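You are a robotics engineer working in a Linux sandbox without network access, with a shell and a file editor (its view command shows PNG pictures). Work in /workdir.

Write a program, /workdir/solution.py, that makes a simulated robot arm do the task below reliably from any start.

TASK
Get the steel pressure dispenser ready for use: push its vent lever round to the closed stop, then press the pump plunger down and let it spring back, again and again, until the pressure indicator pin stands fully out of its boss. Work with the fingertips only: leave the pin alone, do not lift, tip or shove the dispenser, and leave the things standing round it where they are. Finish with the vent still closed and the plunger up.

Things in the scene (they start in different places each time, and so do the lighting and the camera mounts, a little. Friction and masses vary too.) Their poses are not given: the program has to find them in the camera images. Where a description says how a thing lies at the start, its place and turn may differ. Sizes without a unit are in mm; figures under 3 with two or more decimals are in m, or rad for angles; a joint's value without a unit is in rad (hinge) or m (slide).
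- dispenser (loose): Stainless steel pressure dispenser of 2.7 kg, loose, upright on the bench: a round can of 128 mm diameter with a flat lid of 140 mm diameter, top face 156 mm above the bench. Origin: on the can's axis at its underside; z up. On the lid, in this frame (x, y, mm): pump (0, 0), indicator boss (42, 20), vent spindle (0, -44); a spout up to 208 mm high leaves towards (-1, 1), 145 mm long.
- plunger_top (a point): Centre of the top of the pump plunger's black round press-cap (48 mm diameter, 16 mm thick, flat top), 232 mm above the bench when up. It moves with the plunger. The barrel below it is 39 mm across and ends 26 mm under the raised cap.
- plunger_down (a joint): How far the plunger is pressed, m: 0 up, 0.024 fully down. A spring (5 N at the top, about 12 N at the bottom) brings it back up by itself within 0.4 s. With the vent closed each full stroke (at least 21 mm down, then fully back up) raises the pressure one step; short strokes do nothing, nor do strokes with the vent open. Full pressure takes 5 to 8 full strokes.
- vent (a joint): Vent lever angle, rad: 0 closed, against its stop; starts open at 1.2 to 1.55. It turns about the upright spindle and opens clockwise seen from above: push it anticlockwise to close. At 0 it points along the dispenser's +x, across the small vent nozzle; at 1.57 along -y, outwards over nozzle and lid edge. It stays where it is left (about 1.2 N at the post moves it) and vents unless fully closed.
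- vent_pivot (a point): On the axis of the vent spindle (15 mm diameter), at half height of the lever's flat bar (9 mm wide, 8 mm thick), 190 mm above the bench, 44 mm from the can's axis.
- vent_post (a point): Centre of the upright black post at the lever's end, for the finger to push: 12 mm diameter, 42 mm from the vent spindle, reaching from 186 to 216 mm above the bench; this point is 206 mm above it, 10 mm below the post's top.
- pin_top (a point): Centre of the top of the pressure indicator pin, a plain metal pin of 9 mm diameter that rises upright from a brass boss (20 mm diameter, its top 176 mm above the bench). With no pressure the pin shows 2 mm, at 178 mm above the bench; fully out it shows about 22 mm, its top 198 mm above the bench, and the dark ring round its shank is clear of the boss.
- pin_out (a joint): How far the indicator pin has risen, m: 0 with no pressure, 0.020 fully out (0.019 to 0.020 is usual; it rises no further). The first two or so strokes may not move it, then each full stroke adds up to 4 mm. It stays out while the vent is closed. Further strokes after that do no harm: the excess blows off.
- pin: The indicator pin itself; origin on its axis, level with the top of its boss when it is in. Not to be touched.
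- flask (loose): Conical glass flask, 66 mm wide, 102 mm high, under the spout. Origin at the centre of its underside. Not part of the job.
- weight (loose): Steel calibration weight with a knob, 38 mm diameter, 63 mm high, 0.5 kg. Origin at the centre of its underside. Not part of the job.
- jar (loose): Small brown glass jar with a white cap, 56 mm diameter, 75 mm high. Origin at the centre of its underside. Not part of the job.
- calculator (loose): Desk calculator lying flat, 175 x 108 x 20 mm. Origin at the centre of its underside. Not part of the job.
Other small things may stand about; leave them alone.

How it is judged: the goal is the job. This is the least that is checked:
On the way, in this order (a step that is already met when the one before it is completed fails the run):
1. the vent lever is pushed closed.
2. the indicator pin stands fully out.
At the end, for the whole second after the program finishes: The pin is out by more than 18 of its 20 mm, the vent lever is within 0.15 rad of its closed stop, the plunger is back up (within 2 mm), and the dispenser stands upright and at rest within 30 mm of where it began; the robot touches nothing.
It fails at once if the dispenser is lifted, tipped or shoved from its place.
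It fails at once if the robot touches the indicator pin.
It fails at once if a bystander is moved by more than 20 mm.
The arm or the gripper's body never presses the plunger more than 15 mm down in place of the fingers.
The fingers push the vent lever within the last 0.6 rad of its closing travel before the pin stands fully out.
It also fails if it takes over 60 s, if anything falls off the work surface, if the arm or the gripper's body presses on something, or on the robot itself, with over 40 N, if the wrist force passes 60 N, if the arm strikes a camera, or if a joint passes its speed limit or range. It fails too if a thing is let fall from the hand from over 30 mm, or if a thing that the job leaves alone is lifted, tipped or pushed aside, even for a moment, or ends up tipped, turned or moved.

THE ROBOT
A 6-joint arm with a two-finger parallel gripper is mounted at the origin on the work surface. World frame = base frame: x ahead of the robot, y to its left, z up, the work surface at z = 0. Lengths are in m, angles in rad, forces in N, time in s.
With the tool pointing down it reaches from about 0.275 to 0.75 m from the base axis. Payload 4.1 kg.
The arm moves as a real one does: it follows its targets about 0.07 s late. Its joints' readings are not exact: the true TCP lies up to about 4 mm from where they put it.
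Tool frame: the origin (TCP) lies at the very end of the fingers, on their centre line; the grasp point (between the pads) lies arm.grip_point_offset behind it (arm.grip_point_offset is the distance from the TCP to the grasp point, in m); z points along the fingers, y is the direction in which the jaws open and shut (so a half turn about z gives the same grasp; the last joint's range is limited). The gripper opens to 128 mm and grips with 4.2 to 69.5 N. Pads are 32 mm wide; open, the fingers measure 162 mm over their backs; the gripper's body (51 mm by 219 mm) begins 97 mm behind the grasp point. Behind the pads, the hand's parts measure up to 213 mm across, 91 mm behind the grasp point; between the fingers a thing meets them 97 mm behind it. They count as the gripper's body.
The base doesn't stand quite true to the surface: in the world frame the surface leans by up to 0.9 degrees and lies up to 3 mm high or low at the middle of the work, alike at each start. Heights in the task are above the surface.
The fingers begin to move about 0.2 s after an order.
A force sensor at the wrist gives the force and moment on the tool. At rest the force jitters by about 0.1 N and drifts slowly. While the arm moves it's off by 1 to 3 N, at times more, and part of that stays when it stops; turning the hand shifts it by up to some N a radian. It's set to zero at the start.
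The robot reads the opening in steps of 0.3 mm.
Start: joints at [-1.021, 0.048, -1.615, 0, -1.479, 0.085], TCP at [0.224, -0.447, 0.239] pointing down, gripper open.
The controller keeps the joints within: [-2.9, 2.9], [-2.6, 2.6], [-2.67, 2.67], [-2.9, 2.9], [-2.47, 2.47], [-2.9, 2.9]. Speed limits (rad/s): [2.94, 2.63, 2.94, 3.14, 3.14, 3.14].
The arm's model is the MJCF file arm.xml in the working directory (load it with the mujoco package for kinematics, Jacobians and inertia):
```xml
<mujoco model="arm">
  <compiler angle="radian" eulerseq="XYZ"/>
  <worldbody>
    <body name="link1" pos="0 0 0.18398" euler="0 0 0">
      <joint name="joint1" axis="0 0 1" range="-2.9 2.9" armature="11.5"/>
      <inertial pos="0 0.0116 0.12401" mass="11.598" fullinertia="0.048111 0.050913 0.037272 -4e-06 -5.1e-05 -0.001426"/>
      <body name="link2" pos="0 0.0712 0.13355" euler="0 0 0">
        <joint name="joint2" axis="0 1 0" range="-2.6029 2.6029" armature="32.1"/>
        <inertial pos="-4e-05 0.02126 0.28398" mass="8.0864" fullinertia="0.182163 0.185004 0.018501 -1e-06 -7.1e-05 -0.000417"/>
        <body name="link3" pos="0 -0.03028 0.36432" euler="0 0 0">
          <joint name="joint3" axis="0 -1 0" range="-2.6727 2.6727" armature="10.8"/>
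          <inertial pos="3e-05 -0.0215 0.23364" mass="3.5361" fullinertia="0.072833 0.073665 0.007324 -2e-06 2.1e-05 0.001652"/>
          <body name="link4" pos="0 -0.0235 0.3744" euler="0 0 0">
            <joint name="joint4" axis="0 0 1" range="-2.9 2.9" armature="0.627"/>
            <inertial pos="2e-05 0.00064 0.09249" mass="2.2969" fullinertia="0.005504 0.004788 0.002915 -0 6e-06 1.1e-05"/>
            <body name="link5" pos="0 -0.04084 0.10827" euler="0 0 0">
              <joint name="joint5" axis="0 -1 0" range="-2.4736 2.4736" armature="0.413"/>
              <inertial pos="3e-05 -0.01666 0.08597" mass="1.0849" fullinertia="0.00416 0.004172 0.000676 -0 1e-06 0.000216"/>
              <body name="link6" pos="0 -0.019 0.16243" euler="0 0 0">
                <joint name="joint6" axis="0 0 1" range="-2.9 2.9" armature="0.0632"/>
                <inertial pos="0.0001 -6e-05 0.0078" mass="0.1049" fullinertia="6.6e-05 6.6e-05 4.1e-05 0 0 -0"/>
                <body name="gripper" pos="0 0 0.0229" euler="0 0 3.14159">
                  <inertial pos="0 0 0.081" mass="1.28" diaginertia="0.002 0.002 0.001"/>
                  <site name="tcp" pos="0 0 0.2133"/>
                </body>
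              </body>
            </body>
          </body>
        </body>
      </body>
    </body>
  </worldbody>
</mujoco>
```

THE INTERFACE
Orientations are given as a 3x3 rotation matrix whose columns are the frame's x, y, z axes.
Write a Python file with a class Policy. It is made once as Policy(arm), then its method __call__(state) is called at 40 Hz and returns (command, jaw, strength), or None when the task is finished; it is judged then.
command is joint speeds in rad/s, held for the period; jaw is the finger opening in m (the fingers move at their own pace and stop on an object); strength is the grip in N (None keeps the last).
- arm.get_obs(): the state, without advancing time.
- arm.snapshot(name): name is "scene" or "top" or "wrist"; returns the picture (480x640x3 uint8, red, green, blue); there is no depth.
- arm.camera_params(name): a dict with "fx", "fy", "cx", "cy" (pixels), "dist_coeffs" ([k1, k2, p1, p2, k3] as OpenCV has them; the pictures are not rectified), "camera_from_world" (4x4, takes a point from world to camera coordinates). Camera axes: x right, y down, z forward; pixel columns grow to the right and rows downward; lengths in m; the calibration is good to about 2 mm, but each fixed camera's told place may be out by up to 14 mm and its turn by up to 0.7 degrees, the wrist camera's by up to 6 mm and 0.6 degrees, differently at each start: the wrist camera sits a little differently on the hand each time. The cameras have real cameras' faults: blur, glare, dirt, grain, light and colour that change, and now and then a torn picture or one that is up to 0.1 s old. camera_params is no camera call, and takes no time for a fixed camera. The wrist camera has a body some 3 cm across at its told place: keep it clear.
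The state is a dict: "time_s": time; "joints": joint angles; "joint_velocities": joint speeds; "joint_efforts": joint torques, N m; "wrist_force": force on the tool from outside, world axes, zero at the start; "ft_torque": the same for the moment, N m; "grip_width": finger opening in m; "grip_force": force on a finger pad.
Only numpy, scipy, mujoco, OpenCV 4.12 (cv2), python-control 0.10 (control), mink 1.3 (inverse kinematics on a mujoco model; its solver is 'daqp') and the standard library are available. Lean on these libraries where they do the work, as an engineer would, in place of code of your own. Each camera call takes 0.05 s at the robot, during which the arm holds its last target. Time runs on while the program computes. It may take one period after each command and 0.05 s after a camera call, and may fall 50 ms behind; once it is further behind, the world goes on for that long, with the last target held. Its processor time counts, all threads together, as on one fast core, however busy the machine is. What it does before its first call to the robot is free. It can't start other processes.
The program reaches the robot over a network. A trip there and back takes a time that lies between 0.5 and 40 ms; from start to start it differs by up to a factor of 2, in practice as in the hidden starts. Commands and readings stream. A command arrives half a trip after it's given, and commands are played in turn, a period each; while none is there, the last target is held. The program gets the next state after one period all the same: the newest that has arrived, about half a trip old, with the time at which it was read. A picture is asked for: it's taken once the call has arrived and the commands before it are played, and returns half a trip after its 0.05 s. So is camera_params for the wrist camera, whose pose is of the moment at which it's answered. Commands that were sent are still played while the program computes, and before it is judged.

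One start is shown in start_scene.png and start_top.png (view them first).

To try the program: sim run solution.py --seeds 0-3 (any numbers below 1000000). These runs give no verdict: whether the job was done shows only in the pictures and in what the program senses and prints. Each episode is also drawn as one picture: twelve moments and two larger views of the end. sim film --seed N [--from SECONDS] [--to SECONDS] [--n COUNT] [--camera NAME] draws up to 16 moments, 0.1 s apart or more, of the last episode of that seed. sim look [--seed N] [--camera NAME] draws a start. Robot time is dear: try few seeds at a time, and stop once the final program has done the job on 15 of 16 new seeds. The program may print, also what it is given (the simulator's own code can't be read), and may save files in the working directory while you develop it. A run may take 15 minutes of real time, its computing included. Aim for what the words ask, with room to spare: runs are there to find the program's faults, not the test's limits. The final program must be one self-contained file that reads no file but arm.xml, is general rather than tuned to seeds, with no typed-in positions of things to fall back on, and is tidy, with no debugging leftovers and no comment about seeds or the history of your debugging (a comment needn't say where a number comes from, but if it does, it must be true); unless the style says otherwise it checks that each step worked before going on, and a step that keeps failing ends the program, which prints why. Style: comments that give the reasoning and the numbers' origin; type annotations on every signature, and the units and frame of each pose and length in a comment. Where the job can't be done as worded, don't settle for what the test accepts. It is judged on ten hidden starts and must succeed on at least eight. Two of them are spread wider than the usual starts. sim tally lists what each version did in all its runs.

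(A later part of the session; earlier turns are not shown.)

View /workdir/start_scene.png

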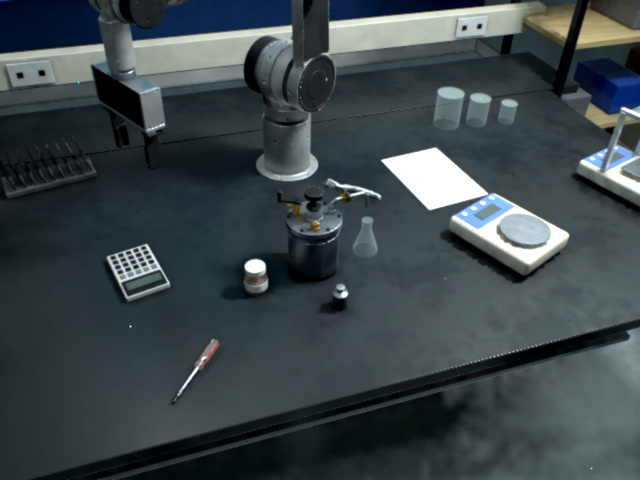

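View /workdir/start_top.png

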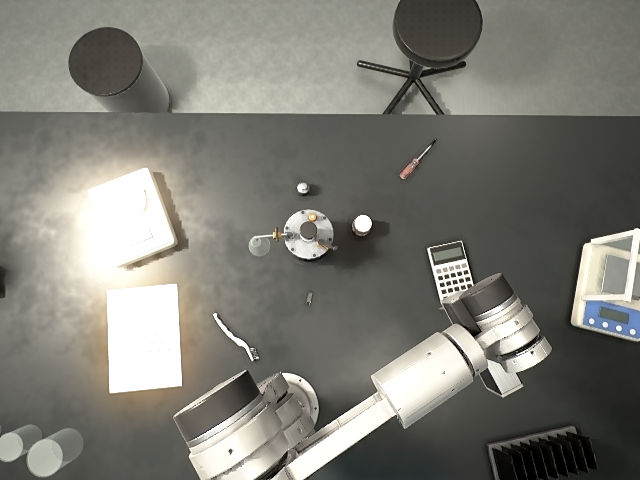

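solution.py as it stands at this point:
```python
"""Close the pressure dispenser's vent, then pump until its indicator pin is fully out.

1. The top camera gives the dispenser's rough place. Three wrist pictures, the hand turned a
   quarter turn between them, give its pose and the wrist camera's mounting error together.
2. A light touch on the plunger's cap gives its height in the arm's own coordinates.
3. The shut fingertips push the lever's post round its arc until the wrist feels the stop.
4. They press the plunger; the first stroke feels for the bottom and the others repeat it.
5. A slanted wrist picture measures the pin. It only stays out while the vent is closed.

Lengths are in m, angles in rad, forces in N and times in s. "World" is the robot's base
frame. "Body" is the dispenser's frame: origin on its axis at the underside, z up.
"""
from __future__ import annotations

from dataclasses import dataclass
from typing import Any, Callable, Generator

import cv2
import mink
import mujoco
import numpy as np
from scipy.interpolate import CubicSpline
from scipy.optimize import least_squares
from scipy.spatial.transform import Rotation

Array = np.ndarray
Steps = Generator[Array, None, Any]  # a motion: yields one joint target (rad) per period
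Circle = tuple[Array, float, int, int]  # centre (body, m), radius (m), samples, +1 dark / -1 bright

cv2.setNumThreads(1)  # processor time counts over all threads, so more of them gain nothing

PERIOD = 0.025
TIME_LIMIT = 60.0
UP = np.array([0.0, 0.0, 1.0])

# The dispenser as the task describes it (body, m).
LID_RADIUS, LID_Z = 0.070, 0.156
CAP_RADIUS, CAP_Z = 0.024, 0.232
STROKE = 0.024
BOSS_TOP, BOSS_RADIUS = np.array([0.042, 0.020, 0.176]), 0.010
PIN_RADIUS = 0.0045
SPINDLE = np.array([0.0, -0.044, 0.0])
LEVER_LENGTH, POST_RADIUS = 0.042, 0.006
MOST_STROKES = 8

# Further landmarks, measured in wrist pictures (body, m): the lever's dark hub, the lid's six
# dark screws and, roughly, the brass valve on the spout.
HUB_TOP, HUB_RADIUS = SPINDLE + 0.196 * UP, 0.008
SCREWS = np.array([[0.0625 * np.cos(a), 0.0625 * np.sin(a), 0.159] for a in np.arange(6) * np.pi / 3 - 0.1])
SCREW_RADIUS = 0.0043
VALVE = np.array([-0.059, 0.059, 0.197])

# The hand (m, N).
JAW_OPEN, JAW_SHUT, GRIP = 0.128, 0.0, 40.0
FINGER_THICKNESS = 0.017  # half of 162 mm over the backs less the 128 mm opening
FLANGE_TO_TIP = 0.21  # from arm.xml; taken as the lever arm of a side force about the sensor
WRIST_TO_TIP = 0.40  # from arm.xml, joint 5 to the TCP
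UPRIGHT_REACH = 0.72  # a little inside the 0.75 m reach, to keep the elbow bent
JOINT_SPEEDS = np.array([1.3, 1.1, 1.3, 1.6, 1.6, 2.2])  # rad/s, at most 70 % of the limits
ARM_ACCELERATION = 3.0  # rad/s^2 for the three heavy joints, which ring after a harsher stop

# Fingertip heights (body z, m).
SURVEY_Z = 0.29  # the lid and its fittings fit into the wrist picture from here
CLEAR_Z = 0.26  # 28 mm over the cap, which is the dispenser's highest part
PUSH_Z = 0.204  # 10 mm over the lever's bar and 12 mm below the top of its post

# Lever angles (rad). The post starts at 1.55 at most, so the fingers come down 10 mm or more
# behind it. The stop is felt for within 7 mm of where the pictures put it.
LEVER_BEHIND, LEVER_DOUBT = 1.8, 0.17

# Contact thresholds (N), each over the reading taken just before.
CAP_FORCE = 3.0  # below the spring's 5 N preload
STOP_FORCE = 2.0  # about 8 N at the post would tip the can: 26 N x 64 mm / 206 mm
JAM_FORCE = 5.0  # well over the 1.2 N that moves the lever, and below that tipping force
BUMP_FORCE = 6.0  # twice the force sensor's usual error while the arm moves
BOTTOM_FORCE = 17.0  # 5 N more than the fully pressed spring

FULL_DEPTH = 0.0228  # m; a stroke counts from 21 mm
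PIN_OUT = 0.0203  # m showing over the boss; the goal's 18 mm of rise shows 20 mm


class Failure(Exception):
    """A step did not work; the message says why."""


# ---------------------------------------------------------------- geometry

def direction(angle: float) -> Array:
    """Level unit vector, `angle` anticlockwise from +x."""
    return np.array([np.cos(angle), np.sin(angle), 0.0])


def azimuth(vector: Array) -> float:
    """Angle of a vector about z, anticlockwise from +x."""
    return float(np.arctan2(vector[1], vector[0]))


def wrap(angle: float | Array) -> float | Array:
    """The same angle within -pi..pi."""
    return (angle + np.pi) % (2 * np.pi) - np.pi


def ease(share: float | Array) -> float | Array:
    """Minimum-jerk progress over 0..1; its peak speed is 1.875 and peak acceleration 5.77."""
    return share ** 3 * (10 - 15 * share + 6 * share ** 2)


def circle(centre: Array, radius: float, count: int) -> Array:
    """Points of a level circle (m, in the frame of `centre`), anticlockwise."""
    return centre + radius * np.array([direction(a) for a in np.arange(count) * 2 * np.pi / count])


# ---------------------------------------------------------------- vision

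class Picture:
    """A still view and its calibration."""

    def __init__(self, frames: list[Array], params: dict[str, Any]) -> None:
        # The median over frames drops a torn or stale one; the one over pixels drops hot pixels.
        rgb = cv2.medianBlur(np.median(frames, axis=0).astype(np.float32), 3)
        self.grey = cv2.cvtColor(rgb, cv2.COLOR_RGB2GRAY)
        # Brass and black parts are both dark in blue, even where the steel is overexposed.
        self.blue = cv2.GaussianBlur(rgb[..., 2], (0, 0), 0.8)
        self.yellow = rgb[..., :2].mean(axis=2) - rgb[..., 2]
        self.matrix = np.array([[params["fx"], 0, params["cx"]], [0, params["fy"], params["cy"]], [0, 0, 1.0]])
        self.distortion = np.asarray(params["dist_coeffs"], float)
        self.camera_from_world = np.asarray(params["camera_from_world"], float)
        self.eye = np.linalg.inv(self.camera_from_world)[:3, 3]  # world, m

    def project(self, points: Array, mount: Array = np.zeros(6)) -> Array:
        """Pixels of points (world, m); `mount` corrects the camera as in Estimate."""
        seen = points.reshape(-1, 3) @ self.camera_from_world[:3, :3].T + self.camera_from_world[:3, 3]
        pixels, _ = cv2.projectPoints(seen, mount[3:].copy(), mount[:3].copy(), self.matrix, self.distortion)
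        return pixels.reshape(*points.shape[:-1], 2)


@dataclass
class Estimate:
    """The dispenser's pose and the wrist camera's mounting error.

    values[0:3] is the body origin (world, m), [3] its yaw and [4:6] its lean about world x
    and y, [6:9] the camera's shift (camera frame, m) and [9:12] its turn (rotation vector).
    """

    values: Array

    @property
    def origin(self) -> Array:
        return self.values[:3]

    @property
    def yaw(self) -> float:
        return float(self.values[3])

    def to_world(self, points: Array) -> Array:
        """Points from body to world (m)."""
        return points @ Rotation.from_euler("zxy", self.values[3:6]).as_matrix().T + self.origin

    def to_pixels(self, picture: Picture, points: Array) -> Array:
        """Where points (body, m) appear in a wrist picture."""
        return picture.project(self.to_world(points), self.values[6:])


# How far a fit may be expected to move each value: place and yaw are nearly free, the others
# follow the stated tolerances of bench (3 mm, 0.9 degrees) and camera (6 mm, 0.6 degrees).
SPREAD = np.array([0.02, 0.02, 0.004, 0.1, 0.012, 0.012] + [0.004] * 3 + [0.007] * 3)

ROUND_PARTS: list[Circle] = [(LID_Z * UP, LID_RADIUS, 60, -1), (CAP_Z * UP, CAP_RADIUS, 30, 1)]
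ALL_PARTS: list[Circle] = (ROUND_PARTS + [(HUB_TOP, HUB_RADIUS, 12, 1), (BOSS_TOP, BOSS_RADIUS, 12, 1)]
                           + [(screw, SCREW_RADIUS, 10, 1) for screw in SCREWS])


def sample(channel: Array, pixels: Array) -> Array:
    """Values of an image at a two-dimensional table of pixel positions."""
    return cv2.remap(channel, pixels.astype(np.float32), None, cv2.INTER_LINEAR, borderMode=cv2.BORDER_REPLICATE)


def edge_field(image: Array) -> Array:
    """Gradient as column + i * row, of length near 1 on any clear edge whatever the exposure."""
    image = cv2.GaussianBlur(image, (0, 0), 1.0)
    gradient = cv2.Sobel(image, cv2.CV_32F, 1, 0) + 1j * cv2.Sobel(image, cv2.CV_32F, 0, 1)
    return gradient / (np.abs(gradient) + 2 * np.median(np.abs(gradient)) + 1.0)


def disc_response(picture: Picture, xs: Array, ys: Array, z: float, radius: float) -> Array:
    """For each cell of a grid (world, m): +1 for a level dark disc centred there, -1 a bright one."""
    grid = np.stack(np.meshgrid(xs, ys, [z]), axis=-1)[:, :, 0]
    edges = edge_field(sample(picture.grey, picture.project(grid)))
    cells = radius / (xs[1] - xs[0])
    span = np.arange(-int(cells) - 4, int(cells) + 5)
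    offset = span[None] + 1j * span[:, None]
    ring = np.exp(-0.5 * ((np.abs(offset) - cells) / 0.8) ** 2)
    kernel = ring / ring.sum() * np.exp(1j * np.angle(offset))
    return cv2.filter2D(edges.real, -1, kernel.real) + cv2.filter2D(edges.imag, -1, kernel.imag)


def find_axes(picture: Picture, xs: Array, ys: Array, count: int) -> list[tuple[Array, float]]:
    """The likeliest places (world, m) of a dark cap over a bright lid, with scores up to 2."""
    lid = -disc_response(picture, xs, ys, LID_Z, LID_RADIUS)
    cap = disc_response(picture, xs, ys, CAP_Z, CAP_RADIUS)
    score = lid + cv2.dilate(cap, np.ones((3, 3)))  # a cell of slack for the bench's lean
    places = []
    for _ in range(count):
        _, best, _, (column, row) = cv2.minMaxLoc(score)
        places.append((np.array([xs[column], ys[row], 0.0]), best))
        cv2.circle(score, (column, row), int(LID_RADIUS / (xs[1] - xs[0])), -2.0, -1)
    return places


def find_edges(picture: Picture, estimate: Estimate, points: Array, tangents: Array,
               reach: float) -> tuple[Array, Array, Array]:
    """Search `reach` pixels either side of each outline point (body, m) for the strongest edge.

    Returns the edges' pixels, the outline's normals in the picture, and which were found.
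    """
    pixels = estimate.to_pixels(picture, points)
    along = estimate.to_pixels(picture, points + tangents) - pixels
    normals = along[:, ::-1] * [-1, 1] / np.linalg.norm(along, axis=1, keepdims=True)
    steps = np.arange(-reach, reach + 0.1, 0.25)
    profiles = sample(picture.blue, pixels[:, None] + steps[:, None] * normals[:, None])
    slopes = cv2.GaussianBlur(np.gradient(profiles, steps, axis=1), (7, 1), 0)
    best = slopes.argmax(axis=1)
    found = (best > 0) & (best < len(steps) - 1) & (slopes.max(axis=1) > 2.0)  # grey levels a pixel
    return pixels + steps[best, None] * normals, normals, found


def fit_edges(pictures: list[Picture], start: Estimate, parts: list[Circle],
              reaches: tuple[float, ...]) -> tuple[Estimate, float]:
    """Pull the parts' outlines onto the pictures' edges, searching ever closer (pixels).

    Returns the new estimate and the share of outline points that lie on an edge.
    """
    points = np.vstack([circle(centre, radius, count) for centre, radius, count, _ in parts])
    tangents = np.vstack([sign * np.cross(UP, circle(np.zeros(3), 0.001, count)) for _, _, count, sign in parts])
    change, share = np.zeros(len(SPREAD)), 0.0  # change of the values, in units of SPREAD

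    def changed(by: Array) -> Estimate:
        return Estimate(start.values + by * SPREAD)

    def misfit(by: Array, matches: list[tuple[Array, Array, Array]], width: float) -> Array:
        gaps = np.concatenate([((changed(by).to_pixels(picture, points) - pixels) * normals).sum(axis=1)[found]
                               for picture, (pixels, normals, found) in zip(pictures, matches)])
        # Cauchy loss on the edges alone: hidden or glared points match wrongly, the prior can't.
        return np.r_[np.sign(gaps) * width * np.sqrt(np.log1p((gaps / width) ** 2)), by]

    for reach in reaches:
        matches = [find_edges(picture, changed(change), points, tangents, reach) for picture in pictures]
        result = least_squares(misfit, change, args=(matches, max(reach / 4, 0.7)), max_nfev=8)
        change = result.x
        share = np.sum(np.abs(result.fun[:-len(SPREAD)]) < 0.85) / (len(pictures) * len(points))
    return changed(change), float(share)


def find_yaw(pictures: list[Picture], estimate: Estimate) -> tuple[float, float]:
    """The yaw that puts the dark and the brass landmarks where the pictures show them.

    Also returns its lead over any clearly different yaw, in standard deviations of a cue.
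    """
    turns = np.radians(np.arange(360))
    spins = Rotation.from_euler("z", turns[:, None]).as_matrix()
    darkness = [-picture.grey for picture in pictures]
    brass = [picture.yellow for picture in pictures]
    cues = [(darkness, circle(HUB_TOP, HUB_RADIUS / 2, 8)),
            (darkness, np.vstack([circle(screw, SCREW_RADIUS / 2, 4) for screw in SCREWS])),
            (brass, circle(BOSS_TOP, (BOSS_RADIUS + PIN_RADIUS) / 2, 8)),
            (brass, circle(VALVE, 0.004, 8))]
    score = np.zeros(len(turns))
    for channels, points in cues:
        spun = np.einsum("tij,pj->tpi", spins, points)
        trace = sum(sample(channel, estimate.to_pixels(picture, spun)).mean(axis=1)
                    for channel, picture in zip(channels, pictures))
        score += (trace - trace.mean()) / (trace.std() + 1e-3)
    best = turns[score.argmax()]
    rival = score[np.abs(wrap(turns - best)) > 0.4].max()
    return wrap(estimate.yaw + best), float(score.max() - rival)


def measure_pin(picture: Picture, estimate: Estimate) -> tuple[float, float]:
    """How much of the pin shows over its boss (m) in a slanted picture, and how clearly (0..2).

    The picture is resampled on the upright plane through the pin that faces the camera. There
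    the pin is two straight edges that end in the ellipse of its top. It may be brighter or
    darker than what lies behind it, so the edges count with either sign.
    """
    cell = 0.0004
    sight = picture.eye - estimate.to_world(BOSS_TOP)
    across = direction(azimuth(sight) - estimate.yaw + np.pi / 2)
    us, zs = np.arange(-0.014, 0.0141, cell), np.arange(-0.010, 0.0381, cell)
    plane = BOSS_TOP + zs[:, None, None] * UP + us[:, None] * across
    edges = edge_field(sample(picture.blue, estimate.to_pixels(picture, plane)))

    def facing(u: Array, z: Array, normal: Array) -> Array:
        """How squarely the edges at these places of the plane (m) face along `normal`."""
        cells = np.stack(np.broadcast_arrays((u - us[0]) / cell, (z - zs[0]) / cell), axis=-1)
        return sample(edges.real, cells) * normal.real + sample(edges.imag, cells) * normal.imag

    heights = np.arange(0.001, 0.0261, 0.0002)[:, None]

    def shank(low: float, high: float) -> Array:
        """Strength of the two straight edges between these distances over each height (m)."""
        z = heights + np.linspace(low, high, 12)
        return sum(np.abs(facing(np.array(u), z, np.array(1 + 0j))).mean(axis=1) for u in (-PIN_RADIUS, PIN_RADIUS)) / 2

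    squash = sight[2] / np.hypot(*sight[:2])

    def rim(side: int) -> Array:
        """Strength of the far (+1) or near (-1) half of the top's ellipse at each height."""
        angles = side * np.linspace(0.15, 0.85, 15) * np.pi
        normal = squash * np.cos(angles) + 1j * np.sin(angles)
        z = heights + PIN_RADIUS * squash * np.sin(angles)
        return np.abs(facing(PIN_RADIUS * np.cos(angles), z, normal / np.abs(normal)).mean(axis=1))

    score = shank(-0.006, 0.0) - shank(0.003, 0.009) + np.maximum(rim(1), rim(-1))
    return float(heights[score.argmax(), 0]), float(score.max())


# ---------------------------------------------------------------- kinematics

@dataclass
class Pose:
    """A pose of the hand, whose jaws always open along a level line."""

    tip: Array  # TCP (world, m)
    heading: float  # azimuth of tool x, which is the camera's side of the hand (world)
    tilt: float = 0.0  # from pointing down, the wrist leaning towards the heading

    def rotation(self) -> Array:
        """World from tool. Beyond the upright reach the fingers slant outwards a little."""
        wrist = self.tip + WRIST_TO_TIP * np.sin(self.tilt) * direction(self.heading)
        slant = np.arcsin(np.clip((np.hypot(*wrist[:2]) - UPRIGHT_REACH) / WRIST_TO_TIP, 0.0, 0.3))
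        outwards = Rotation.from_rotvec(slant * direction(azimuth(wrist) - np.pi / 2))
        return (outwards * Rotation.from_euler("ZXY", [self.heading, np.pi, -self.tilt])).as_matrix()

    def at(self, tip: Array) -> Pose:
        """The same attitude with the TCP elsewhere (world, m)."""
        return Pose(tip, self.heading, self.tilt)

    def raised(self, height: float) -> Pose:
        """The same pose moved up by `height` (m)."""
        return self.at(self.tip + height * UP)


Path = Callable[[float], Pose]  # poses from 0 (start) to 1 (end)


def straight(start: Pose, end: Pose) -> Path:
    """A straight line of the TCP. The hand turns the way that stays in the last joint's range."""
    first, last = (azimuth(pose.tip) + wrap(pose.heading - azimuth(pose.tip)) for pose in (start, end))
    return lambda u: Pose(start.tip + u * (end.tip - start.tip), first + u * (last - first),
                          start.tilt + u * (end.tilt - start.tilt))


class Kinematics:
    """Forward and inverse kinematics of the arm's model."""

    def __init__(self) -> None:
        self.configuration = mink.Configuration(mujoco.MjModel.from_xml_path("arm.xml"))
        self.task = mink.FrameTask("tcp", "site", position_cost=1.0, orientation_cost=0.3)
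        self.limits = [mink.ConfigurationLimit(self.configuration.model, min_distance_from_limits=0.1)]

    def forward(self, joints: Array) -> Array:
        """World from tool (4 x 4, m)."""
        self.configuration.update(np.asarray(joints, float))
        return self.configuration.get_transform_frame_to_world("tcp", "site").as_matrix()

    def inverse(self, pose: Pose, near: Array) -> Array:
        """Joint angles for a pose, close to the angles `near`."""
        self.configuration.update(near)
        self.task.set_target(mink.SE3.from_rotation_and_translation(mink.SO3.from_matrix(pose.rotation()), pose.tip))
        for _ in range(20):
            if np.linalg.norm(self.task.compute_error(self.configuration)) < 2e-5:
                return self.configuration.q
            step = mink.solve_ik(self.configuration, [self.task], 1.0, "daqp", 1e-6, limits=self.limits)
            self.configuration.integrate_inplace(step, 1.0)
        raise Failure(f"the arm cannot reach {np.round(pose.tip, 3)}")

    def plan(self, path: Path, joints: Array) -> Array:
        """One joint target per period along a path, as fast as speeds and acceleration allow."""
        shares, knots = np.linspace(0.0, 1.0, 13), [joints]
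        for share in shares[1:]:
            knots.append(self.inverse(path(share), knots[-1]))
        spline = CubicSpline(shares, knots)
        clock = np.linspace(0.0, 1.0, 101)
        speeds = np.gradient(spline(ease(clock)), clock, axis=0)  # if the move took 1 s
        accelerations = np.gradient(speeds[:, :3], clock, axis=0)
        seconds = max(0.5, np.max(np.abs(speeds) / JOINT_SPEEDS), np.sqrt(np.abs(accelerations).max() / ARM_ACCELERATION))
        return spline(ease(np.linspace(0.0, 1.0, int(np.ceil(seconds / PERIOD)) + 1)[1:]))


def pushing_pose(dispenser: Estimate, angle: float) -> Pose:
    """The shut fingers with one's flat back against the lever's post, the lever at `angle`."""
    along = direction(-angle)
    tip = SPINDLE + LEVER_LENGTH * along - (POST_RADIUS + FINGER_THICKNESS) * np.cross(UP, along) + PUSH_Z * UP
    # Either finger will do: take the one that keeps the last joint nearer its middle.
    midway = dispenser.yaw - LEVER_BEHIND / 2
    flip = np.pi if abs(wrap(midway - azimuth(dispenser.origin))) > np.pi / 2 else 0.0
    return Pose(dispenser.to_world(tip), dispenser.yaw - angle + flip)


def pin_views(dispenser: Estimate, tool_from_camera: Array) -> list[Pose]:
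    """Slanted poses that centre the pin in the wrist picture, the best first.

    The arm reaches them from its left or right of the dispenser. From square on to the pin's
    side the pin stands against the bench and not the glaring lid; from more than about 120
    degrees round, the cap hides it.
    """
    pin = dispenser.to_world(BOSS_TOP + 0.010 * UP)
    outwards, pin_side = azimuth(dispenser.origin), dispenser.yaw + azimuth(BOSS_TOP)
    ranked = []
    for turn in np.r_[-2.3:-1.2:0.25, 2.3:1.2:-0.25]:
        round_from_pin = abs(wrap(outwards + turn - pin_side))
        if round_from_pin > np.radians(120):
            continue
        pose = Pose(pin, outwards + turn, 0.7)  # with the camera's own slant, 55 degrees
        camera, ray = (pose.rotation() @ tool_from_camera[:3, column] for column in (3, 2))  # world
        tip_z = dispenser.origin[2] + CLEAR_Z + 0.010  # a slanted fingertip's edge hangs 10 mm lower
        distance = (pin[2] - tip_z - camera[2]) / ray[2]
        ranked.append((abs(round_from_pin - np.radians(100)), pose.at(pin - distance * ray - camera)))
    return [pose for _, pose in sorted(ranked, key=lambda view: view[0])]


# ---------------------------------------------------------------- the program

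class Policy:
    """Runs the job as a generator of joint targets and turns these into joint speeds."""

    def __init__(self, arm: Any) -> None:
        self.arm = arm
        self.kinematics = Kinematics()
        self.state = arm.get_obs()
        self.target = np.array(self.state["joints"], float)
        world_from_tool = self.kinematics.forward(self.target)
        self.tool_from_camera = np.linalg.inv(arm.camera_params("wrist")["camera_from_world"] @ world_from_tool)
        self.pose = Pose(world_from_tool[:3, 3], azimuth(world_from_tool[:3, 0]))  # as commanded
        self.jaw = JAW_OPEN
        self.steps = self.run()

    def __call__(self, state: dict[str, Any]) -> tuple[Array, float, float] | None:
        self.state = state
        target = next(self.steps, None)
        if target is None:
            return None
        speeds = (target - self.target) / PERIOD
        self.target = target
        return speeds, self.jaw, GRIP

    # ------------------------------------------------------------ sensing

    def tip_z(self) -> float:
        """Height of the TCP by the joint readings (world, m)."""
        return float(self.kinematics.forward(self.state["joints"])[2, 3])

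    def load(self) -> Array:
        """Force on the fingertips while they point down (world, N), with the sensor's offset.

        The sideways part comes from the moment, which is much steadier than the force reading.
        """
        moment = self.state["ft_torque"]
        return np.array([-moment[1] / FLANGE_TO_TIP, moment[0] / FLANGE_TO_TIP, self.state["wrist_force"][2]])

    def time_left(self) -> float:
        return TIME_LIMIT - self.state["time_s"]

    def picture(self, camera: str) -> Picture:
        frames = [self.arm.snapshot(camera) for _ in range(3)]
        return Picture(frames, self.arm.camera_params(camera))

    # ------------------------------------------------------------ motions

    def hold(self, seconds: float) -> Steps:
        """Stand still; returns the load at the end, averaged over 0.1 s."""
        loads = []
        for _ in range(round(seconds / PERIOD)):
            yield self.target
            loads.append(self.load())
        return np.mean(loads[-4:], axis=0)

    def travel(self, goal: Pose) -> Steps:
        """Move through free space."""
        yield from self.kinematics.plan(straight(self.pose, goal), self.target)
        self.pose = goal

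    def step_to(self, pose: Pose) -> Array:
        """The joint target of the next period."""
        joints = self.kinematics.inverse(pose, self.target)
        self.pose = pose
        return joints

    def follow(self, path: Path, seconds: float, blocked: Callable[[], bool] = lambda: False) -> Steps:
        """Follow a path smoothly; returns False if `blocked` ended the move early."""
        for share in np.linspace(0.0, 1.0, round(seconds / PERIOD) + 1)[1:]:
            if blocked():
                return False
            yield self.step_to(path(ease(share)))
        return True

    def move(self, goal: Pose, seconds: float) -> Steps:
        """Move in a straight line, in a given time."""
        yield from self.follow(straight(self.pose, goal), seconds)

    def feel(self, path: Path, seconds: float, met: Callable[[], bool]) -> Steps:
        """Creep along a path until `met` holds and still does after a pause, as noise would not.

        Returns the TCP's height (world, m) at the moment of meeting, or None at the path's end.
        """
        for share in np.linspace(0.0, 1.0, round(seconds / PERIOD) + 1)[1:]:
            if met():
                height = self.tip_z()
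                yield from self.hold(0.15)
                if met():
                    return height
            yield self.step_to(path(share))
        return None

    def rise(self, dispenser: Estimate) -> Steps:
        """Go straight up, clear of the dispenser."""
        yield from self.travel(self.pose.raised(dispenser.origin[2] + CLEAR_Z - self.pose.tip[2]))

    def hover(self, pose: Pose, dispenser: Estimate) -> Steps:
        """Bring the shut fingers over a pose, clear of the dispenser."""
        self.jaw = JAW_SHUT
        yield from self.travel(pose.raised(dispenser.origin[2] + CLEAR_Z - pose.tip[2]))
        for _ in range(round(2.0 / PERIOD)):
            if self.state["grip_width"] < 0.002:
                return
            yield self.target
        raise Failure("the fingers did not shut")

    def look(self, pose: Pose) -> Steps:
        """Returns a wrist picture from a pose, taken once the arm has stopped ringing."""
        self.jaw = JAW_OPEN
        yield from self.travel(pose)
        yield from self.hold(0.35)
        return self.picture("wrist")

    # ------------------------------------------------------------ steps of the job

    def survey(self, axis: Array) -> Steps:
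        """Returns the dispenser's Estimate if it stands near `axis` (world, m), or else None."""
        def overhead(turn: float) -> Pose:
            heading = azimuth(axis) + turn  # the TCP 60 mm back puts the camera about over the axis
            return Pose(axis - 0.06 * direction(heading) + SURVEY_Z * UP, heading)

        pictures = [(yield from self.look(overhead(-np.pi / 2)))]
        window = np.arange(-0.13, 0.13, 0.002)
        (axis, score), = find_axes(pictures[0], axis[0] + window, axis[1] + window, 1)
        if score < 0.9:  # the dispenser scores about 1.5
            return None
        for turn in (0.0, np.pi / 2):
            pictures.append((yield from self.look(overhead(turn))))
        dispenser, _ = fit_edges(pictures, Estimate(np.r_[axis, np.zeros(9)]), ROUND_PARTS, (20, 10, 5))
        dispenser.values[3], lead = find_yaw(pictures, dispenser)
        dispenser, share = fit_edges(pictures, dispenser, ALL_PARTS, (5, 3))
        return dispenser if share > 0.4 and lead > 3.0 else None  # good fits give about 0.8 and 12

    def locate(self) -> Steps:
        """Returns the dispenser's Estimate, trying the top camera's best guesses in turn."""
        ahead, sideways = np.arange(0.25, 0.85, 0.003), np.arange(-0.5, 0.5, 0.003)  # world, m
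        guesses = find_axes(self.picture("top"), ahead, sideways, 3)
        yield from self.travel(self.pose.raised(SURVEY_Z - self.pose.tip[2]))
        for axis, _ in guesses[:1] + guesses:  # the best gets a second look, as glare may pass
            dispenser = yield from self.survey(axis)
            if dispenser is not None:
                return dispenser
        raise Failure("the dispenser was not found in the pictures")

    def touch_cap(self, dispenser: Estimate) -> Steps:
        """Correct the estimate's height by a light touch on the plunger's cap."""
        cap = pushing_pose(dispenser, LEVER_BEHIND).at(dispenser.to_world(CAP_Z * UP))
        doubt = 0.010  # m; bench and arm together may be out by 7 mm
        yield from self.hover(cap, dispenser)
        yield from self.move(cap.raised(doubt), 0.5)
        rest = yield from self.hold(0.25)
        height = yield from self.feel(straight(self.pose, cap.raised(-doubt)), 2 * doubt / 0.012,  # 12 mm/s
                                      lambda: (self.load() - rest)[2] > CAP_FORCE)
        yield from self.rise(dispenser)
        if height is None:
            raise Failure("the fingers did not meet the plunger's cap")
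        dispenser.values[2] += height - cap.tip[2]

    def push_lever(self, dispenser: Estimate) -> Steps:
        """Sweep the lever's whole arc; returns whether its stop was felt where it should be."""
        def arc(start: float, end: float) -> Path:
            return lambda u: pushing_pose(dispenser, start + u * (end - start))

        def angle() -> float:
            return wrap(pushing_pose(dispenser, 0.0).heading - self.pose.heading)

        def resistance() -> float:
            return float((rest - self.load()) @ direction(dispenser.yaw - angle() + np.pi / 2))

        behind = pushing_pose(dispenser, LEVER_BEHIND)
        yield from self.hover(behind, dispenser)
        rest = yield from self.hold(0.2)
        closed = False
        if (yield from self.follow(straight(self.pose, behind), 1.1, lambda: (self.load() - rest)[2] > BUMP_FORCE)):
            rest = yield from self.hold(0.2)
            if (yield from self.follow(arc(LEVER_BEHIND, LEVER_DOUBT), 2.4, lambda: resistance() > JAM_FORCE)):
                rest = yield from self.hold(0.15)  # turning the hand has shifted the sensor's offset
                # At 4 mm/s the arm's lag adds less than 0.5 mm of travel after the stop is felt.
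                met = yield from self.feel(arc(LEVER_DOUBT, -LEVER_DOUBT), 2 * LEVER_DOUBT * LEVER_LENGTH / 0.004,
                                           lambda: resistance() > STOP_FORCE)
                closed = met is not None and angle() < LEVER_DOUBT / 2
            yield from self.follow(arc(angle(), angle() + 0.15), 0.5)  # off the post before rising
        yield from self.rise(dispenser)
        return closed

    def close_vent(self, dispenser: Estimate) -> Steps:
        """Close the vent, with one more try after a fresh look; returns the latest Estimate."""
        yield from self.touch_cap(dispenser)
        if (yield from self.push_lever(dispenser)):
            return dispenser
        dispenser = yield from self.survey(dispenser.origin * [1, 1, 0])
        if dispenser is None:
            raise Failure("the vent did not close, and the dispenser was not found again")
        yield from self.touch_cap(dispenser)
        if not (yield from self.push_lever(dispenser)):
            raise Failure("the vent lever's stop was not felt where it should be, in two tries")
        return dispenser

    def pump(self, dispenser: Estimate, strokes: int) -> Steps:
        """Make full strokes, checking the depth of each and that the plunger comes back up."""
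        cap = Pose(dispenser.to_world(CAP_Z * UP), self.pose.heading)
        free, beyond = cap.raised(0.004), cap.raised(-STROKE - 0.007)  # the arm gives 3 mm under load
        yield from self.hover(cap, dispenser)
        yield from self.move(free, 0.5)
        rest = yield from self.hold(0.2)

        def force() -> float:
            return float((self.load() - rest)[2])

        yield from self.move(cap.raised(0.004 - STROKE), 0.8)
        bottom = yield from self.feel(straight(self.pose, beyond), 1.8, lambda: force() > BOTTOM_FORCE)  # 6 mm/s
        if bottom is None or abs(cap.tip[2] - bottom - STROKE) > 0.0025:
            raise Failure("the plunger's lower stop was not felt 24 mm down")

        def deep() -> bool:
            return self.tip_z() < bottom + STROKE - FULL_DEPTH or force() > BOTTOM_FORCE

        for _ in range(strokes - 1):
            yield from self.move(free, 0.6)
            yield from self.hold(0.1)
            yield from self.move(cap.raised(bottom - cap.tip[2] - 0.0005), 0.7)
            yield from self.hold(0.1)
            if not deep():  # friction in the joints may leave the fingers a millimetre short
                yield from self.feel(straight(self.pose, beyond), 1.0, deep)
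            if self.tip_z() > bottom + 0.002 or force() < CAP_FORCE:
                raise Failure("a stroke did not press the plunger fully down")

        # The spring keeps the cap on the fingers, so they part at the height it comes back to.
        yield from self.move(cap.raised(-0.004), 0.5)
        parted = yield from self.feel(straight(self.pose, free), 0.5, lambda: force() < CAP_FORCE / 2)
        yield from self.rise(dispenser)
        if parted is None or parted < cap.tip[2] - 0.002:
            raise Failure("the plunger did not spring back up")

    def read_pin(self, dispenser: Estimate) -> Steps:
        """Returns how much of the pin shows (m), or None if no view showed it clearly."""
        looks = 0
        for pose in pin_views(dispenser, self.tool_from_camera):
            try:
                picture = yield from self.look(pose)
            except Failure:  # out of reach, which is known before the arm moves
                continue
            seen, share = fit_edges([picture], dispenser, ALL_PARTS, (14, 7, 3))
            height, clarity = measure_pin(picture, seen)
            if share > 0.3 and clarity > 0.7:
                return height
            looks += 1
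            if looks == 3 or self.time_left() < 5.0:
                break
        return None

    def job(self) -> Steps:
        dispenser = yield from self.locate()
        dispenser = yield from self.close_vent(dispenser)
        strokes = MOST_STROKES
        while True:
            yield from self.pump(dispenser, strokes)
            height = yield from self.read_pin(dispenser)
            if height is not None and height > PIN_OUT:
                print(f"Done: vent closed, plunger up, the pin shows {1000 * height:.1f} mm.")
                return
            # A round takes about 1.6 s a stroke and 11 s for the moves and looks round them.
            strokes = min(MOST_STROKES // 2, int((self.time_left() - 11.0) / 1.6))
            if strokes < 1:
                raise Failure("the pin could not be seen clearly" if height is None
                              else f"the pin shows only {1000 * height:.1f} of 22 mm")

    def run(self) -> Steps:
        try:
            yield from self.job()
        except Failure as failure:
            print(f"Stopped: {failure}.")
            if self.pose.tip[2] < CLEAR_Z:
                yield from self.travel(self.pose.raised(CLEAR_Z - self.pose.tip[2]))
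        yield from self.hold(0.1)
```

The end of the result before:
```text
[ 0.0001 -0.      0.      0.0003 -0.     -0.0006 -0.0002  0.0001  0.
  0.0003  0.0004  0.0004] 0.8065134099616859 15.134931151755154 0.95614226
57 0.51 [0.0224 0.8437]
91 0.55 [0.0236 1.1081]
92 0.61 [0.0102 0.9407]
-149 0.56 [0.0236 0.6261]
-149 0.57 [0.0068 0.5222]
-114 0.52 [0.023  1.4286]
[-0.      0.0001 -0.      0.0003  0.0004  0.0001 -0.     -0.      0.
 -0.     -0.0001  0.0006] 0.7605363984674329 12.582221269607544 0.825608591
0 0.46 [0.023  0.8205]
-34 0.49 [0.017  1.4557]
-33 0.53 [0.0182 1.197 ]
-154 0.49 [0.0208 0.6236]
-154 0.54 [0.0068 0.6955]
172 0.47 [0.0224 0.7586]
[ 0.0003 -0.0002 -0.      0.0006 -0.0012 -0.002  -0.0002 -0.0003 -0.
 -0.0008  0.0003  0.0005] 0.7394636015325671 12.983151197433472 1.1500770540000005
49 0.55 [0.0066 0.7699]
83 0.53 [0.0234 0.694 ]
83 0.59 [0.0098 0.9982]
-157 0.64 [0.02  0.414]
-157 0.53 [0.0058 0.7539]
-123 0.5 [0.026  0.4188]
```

```bash
cd /workdir; cat > reach.py <<'E'
import numpy as np,time
from solution import *
k=Kinematics(); H=np.array([[0.0008,-0.9657,-0.2595,0.0811],[1,0.001,-0.0004,0.0109],[0.0006,-0.2595,0.9657,-0.1934],[0,0,0,1]])
rng=np.random.default_rng(0); q0=np.array([-1.021,0.048,-1.615,0,-1.479,0.085])
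for r in (.36,.42,.5,.6,.7,.76):
  T=[];nv=[];bad=0;mx=np.zeros(6)
  for i in range(14):
    az=rng.uniform(-.5,.5); d=Estimate(np.r_[r*direction(az),rng.uniform(-np.pi,np.pi),np.zeros(8)])
    q=q0; W=k.forward(q); pose=Pose(W[:3,3],azimuth(W[:3,0])); t=[]
    goals=[pose.raised(.05)]+[Pose(d.origin-.06*direction(az+u)+.29*UP,az+u) for u in (-np.pi/2,0,np.pi/2)]
    b=pushing_pose(d,1.8); goals+=[b.at(d.origin+.26*UP),b.raised(.056),b,pushing_pose(d,.8),pushing_pose(d,-.17),pushing_pose(d,0).raised(.056),pushing_pose(d,0).at(d.origin+.26*UP)]
    try:
      for g in goals: p=k.plan(straight(pose,g),q); q=p[-1]; pose=g; t.append(len(p)/40); mx=np.maximum(mx,np.abs(p).max(0))
    except Failure as f: print(r,'fail',len(t),f); continue
    ok=[]
    for g in pin_views(d,H):
      try: p=k.plan(straight(pose,g),q); ok.append(len(p)/40); mx=np.maximum(mx,np.abs(p).max(0))
      except Failure: pass
    nv.append(len(ok)); T.append(t+[ok[0] if ok else 0])
  print(r,np.round(np.max(T,0),1),nv,np.round(mx,2))
E
python reach.py
```

```text
0.36 [0.5 3.6 1.5 1.5 3.6 0.7 0.5 1.  1.  0.5 0.7 3. ] [5, 6, 9, 5, 10, 10, 9, 5, 7, 7, 5, 5, 7, 10] [1.85 0.8  2.43 0.69 2.02 2.62]
0.42 [0.5 3.3 1.4 1.5 3.6 0.7 0.5 1.  1.  0.5 0.7 3.1] [5, 7, 7, 6, 10, 5, 6, 6, 10, 5, 10, 5, 9, 5] [1.45 0.65 2.36 0.7  2.08 2.61]
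0.5 [0.5 3.2 1.4 1.5 3.5 0.8 0.5 1.  0.9 0.5 0.7 3.8] [7, 6, 5, 5, 5, 9, 6, 10, 10, 8, 9, 8, 7, 7] [1.09 0.73 2.26 0.71 2.11 2.68]
0.6 [0.5 3.2 1.4 1.4 3.5 0.9 0.5 0.9 0.9 0.6 0.8 4. ] [6, 10, 7, 10, 10, 9, 8, 6, 5, 9, 5, 10, 7, 8] [1.2  0.76 2.08 0.73 2.08 2.57]
0.7 [0.5 3.2 1.4 1.4 3.2 1.8 0.6 1.9 1.8 0.6 2.4 6. ] [9, 8, 9, 8, 7, 7, 3, 5, 4, 6, 7, 7, 5, 3] [1.02 0.99 1.85 0.74 2.   2.4 ]
0.76 [0.5 3.8 2.6 2.6 3.5 2.8 0.6 1.8 1.4 0.6 2.4 7.9] [4, 5, 10, 10, 7, 4, 5, 6, 7, 9, 4, 9, 1, 10] [1.02 1.07 1.76 0.74 2.02 2.57]
```

```bash
cd /workdir; python - <<'E'
s=open('solution.py').read()
def rep(a,b):
    global s
    assert s.count(a)==1,a
    s=s.replace(a,b)
rep('''        wrist = self.tip + WRIST_TO_TIP * np.sin(self.tilt) * direction(self.heading)
        slant = np.arcsin(np.clip((np.hypot(*wrist[:2]) - UPRIGHT_REACH) / WRIST_TO_TIP, 0.0, 0.3))
        outwards = Rotation.from_rotvec(slant * direction(azimuth(wrist) - np.pi / 2))
''','''        excess = 0.015 * np.logaddexp(0.0, (radial(self.tip) - UPRIGHT_REACH) / 0.015)  # a ramp, no kink
        outwards = Rotation.from_rotvec(excess / WRIST_TO_TIP * direction(azimuth(self.tip) - np.pi / 2))
''')
rep('''def wrap(''','''def radial(vector: Array) -> float:
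    """Length of a vector's level part."""
    return float(np.hypot(vector[0], vector[1]))


def wrap(''')
rep("sight[2] / np.hypot(*sight[:2])","sight[2] / radial(sight)")
a=s.index('def straight('); b=s.index('class Kinematics')
s=s[:a]+'''def between(start: Pose, end: Pose) -> Path:
    """A path that is straight in cylinder coordinates, so it goes round the base and never dips.

    The heading is taken from the outward direction, which keeps the last joint in its range.
    """
    first, last = (np.array([radial(p.tip), azimuth(p.tip), p.tip[2], wrap(p.heading - azimuth(p.tip)), p.tilt])
                   for p in (start, end))

    def pose(share: float) -> Pose:
        distance, bearing, height, turn, tilt = first + share * (last - first)
        return Pose(distance * direction(bearing) + height * UP, bearing + turn, tilt)

    return pose


'''+s[b:]
s=s.replace('straight(self.pose','between(self.pose')
rep('"""Move in a straight line, in a given time."""','"""Make a short move in a given time."""')
rep('overhead(-np.pi / 2)))]','overhead(np.pi / 2)))]'); rep('(0.0, np.pi / 2):','(0.0, -np.pi / 2):')
rep('''        ranked.append((abs(round_from_pin - np.radians(100)), pose.at(pin - distance * ray - camera)))
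''','''        pose = pose.at(pin - distance * ray - camera)
        if radial(pose.tip - WRIST_TO_TIP * pose.rotation()[:, 2]) < UPRIGHT_REACH + 0.04:  # the wrist is lower
            ranked.append((abs(round_from_pin - np.radians(100)), pose))
''')
open('solution.py','w').write(s)
E
sed -i 's/straight(/between(/g; s/(-np.pi\/2,0,np.pi\/2)/(np.pi\/2,0,-np.pi\/2)/' reach.py; python reach.py; cat solution.py hooks.py partial.py > dev.py
```

```text
0.36 [0.5 2.1 1.5 1.5 1.9 0.7 0.5 1.  1.  0.5 0.7 3. ] [5, 6, 9, 5, 10, 10, 9, 5, 7, 7, 5, 5, 7, 10] [1.85 0.8  2.43 0.69 2.02 2.62]
0.42 [0.5 2.  1.5 1.4 2.  0.7 0.5 1.  1.  0.5 0.7 3.1] [5, 7, 7, 6, 10, 5, 6, 6, 10, 5, 10, 5, 9, 5] [1.45 0.65 2.36 0.7  2.08 2.61]
0.5 [0.5 2.1 1.5 1.4 2.  0.8 0.5 1.  0.9 0.5 0.7 3.8] [7, 6, 5, 5, 5, 9, 6, 10, 10, 8, 9, 8, 7, 7] [1.09 0.88 2.26 0.71 2.23 2.68]
0.6 [0.5 2.1 1.4 1.4 2.  0.9 0.5 0.9 0.9 0.6 0.8 4.4] [6, 10, 7, 10, 10, 9, 8, 6, 3, 9, 4, 10, 7, 8] [1.2  0.94 2.08 0.73 2.21 2.57]
0.7 [0.5 2.1 1.4 1.4 1.8 0.9 0.6 0.9 0.9 0.6 0.8 4.8] [6, 1, 7, 6, 0, 1, 0, 0, 0, 2, 2, 0, 3, 0] [1.02 1.1  1.85 0.74 2.18 2.4 ]
0.76 [0.5 2.4 1.4 1.4 1.7 0.9 0.6 0.9 0.9 0.6 0.8 4.2] [2, 1, 2, 3, 3, 0, 3, 3, 2, 0, 0, 0, 0, 3] [1.02 1.08 1.69 0.74 2.03 2.57]
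```

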